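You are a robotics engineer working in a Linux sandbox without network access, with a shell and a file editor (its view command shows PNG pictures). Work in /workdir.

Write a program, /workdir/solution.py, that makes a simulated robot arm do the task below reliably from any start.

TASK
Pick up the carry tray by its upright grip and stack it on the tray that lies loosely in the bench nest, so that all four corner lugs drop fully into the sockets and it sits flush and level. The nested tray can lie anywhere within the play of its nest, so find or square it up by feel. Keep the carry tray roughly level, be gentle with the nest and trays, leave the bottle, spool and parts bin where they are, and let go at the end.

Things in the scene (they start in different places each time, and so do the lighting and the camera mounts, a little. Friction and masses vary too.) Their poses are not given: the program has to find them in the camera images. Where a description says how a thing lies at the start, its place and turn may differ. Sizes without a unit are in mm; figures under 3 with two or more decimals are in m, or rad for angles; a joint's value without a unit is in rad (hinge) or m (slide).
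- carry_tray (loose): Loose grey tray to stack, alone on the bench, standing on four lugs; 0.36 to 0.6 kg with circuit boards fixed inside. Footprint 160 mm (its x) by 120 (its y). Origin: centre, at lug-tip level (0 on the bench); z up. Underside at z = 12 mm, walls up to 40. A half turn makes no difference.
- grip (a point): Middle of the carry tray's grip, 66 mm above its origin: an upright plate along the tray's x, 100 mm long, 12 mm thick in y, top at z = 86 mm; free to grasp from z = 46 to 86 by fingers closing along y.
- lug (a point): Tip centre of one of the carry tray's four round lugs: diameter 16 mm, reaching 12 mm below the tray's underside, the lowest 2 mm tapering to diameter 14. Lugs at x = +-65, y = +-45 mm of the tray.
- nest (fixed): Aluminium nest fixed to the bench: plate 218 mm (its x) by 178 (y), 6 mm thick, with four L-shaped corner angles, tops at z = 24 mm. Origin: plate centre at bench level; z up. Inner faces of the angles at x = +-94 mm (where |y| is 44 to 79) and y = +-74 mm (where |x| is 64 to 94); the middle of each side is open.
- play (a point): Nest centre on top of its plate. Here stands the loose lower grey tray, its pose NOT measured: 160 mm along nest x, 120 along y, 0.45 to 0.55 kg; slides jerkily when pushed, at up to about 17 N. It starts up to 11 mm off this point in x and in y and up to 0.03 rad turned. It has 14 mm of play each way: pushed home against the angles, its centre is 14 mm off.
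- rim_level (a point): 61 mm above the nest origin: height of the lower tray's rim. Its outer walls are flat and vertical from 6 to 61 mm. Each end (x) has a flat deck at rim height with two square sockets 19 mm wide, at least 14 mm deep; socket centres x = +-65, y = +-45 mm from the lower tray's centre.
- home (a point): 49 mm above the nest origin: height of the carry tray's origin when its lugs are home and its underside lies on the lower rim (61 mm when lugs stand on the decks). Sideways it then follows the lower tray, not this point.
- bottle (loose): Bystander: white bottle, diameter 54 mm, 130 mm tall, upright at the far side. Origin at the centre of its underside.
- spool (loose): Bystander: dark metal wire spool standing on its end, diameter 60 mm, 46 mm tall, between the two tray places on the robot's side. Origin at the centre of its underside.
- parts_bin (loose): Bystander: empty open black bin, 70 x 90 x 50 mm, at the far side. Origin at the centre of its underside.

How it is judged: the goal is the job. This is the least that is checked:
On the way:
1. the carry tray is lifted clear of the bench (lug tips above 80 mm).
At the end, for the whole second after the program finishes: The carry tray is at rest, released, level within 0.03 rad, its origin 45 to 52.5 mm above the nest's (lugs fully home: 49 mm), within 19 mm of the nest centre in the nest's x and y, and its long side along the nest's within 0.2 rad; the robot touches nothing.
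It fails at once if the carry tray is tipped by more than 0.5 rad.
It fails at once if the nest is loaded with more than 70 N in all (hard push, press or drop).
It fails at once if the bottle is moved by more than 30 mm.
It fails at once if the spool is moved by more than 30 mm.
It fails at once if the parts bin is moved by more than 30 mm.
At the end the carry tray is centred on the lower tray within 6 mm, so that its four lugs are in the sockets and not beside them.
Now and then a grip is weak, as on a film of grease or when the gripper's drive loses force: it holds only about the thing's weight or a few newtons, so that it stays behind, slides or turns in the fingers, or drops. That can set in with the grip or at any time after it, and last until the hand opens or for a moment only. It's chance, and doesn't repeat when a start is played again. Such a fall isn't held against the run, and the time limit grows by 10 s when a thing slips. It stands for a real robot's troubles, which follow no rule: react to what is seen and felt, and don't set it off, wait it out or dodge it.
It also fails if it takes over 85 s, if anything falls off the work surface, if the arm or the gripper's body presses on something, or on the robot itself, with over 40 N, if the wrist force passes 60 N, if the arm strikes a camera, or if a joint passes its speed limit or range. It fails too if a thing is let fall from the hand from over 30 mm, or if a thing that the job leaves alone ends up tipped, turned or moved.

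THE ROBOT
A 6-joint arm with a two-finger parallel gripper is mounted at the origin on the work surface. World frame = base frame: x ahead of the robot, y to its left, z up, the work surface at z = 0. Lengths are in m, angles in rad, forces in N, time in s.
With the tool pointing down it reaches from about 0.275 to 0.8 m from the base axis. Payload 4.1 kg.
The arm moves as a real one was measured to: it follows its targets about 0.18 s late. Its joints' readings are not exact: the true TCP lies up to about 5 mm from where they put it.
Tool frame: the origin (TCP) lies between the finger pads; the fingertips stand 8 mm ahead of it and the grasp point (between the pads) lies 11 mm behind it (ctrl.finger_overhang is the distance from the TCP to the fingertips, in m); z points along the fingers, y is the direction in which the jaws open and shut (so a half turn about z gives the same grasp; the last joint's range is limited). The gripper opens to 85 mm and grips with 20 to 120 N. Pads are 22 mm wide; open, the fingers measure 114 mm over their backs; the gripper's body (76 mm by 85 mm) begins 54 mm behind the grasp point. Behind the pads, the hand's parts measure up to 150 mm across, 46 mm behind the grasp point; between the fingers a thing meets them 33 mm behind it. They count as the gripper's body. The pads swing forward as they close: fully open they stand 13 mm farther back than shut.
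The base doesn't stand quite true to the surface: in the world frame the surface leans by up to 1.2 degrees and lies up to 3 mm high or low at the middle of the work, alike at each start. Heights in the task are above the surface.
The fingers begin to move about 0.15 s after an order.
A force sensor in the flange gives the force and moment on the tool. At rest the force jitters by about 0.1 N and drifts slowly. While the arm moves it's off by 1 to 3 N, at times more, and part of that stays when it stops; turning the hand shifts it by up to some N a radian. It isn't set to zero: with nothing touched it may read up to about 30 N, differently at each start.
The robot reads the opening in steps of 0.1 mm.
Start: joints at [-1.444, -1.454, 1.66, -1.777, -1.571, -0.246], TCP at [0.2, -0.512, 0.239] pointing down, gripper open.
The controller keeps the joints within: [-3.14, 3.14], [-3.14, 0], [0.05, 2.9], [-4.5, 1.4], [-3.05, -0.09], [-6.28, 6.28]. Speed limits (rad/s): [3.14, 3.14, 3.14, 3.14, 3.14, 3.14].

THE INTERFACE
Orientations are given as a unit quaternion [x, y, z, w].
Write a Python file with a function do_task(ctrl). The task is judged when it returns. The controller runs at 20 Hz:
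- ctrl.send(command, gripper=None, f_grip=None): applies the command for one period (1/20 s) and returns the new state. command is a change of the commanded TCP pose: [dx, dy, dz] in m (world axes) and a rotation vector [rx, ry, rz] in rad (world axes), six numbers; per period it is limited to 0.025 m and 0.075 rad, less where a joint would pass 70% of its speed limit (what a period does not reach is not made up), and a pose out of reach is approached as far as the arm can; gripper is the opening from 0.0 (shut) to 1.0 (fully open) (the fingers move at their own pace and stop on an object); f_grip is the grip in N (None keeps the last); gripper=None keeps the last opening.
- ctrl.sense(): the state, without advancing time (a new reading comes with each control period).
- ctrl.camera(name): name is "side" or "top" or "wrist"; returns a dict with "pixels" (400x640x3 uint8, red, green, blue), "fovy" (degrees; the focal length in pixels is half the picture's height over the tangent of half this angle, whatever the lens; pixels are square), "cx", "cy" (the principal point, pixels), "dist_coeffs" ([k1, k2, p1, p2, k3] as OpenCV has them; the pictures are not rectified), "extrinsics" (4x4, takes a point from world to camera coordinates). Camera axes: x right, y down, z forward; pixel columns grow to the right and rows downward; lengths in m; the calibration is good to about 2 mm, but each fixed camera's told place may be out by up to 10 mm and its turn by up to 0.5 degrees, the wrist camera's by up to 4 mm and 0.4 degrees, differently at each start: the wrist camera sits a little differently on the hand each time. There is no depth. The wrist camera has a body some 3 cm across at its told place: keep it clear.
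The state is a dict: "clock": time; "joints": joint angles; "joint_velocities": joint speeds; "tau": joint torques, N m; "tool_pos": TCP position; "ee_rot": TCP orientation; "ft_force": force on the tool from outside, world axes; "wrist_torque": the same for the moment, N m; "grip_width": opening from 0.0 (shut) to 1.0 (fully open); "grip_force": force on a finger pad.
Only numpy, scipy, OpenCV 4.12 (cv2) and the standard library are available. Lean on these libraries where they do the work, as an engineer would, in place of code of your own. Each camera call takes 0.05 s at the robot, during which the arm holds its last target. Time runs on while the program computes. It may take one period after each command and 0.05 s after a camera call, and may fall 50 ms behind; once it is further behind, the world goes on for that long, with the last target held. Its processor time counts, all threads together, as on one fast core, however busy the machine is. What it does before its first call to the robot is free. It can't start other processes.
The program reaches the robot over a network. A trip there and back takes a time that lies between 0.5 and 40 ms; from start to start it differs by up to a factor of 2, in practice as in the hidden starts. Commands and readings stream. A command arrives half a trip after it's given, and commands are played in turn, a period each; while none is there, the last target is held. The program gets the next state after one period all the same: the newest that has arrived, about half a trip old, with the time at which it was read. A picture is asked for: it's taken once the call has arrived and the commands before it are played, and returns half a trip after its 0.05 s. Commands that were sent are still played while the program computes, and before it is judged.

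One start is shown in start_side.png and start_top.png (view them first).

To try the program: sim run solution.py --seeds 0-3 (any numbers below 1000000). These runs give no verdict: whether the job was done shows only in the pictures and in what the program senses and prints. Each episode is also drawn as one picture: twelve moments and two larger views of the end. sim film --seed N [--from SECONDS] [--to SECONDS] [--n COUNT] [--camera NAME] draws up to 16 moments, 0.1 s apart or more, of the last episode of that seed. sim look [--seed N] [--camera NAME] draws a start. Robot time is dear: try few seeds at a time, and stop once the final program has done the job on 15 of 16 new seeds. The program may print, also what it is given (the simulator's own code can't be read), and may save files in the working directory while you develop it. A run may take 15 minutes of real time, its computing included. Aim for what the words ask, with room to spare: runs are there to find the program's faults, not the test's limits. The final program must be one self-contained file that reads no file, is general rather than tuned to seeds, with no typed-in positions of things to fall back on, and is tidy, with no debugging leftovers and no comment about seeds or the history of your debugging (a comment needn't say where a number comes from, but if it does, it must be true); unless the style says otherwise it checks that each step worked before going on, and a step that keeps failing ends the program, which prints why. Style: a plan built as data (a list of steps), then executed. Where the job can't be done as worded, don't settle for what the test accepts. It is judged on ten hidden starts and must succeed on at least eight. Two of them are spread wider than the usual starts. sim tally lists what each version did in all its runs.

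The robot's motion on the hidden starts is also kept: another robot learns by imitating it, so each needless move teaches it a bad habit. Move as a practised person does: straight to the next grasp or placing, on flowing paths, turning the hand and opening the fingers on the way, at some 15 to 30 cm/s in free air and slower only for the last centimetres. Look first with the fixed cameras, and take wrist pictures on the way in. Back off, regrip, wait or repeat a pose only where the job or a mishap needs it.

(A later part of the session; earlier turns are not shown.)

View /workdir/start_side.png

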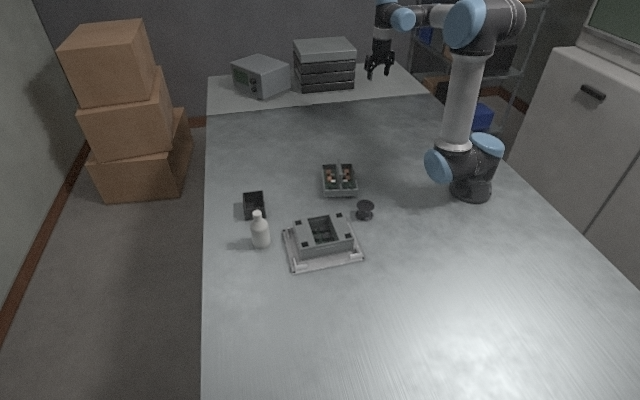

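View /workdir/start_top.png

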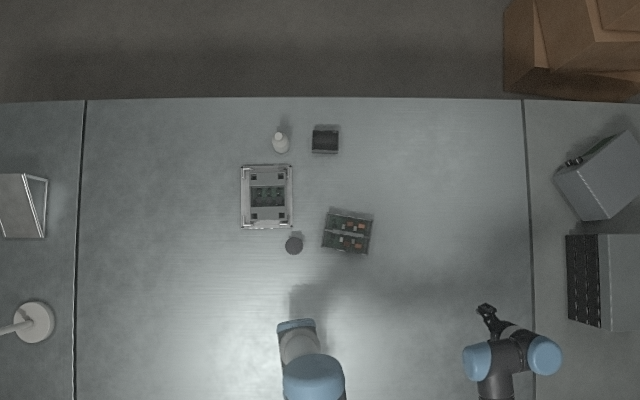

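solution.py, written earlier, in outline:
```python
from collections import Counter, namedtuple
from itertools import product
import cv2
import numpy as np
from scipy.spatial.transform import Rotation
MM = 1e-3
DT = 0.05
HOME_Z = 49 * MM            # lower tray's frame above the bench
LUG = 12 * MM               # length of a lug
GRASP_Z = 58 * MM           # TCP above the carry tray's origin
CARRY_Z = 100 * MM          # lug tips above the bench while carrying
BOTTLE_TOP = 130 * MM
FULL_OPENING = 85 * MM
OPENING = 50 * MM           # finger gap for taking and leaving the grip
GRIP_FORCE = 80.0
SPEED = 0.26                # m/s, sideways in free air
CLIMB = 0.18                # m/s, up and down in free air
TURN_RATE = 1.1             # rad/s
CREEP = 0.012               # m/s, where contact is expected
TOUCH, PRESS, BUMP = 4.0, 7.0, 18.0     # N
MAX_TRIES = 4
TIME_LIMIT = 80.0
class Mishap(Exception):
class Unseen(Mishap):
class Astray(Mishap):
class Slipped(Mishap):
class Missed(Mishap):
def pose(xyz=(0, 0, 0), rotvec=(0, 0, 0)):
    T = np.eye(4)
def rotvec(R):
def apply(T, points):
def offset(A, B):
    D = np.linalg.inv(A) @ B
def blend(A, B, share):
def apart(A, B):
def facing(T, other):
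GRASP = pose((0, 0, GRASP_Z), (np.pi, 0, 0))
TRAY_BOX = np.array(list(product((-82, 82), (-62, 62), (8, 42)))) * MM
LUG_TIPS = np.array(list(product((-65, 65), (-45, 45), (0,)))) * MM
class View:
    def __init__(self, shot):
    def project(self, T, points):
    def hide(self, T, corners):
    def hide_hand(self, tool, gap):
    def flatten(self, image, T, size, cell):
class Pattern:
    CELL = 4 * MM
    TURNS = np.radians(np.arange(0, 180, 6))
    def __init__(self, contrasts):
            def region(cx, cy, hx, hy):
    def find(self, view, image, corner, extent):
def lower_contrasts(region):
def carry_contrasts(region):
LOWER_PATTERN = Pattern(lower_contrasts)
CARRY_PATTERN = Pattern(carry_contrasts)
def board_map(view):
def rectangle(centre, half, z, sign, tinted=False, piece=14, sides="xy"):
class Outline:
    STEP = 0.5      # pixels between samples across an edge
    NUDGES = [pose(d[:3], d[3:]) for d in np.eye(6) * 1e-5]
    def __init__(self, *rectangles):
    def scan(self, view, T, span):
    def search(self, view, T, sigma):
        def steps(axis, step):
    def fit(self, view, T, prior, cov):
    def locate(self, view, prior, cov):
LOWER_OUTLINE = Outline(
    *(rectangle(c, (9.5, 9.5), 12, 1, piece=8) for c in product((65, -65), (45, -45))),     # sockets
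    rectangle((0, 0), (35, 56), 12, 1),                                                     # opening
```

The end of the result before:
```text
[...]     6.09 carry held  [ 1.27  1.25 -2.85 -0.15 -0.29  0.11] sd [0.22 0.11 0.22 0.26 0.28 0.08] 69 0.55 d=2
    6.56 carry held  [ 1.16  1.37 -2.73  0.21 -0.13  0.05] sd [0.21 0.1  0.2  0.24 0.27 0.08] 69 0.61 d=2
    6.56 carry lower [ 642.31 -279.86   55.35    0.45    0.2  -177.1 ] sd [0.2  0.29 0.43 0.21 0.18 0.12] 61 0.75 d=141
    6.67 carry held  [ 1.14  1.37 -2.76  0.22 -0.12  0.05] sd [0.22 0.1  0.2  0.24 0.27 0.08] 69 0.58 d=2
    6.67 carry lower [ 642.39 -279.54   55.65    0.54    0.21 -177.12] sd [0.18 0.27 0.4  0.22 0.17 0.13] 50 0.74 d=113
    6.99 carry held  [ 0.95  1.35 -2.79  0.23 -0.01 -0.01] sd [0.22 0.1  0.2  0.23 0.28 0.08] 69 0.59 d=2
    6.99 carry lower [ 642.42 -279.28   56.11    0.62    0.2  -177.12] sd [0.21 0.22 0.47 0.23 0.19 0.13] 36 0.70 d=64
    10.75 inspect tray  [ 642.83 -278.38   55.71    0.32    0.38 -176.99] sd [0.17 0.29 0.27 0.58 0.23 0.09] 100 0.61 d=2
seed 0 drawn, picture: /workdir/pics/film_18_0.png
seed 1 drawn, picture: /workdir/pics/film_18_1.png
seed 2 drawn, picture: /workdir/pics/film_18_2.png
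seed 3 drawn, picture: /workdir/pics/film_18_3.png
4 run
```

```bash
cd /workdir; cat > t4.py <<'E'
import pickle,glob,sys
from solution import *
np.set_printoptions(precision=2,suppress=True,linewidth=200)
from collections import defaultdict
R=defaultdict(list);L=[]
for f in sorted(glob.glob('data/r*.pkl')):
    d=pickle.load(open(f,'rb'));shown=set()
    for i,low,prior,cov,(T,c,seen,m) in d['fits']:
        p,n,r,s=d['pics'][i];v=View(r);tool=np.linalg.inv(v.extrinsics)@d['mount'];v.hide_hand(tool,s['grip_width']*.085)
        O=LOWER_OUTLINE if low else CARRY_OUTLINE
        if low: v.hide(lastT,TRAY_BOX)
        else: lastT=T
        sl,sn,J=O.scan(v,T,3);k=sl.argmax(1);b=sl.max(1);off=(k*.5-3)
        mm=off/np.abs((J[:,:3]*O.normal).sum(1))*1e3
        for j in np.flatnonzero(sn):
            ax=int(O.normal[j,1]!=0);key=(low,'held' if p=='carry' and not low else '',"xy"[ax],round(abs(O.mid[j,ax])*1e3,1))
            R[key].append((mm[j],b[j]))
        if (p,low) not in shown and p!='inspect' and (p=='reach' or low):
            shown.add((p,low))
            im=cv2.undistort(r['pixels'],v.matrix[:,:3]@v.extrinsics[:3,:3].T,r['dist_coeffs'])[...,::-1]*(.6+.6*v.free[...,None])
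            im=cv2.resize(np.uint8(np.clip(im,0,255)),None,fx=1.4,fy=1.4)
            for O2,T2 in ((O,T),(CARRY_OUTLINE,lastT)):
              for q in v.project(T2,O2.mid): cv2.circle(im,np.int32(q*1.4+.7),1,(0,255,0),-1)
            L.append(im)
for k in sorted(R):
    a=np.array(R[k]);g=a[a[:,1]>.06]
    print(k,len(a),'strength',np.percentile(a[:,1],[10,50,90]),'off',np.percentile(g[:,0],[25,50,75]) if len(g) else '')
cv2.imwrite('m.png',np.vstack([np.hstack(L[i:i+2]) for i in range(0,6,2)]))
E
python3 t4.py
```

View /workdir/m.png

View /workdir/pics/film_18_1.png

```text
(False, '', 'x', np.float64(66.0)) 155 strength [0.   0.04 0.06] off [0.   0.56 0.7 ]
(False, '', 'x', np.float64(76.0)) 173 strength [0.23 0.51 1.05] off [0. 0. 0.]
(False, '', 'x', np.float64(80.0)) 171 strength [0.09 0.34 0.86] off [-3.43 -3.07  0.  ]
(False, '', 'y', np.float64(3.0)) 92 strength [0.   0.41 0.94] off [0.   0.41 2.26]
(False, '', 'y', np.float64(51.0)) 201 strength [0.03 0.04 0.05] off [-3.24 -3.06  0.47]
(False, '', 'y', np.float64(56.0)) 230 strength [0.3  0.59 1.01] off [0. 0. 0.]
(False, '', 'y', np.float64(60.0)) 228 strength [0.12 0.31 0.56] off [-0.84  0.    0.  ]
(False, 'held', 'x', np.float64(66.0)) 168 strength [0.   0.05 0.06] off [-0.52 -0.51 -0.26]
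(False, 'held', 'x', np.float64(76.0)) 192 strength [0.19 0.51 0.98] off [-0.22  0.    0.  ]
(False, 'held', 'x', np.float64(80.0)) 192 strength [0.12 0.22 0.35] off [0.   0.21 0.44]
(False, 'held', 'y', np.float64(3.0)) 96 strength [0.07 0.45 0.7 ] off [0.23 0.46 0.47]
(False, 'held', 'y', np.float64(51.0)) 336 strength [0.03 0.05 0.06] off [0.   0.29 0.68]
(False, 'held', 'y', np.float64(56.0)) 336 strength [0.26 0.54 0.86] off [0. 0. 0.]
(False, 'held', 'y', np.float64(60.0)) 336 strength [0.08 0.25 0.59] off [0. 0. 0.]
(True, '', 'x', np.float64(35.0)) 103 strength [0.41 0.83 1.15] off [-0.4  0.   0. ]
(True, '', 'x', np.float64(55.5)) 56 strength [0.4  0.77 1.42] off [0.   0.   0.38]
(True, '', 'x', np.float64(74.5)) 55 strength [0.39 0.86 1.18] off [0.   0.34 0.49]
(True, '', 'x', np.float64(80.0)) 92 strength [0.08 0.22 0.59] off [-0.35  0.    0.67]
(True, '', 'y', np.float64(35.5)) 54 strength [0.51 1.   1.32] off [0.   0.   0.36]
(True, '', 'y', np.float64(54.5)) 54 strength [0.23 0.74 1.16] off [0.   0.38 0.43]
(True, '', 'y', np.float64(56.0)) 65 strength [0.29 0.81 1.11] off [-0.4  -0.38  0.  ]
(True, '', 'y', np.float64(60.0)) 139 strength [0.07 0.22 0.45] off [0.   0.   0.37]
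```

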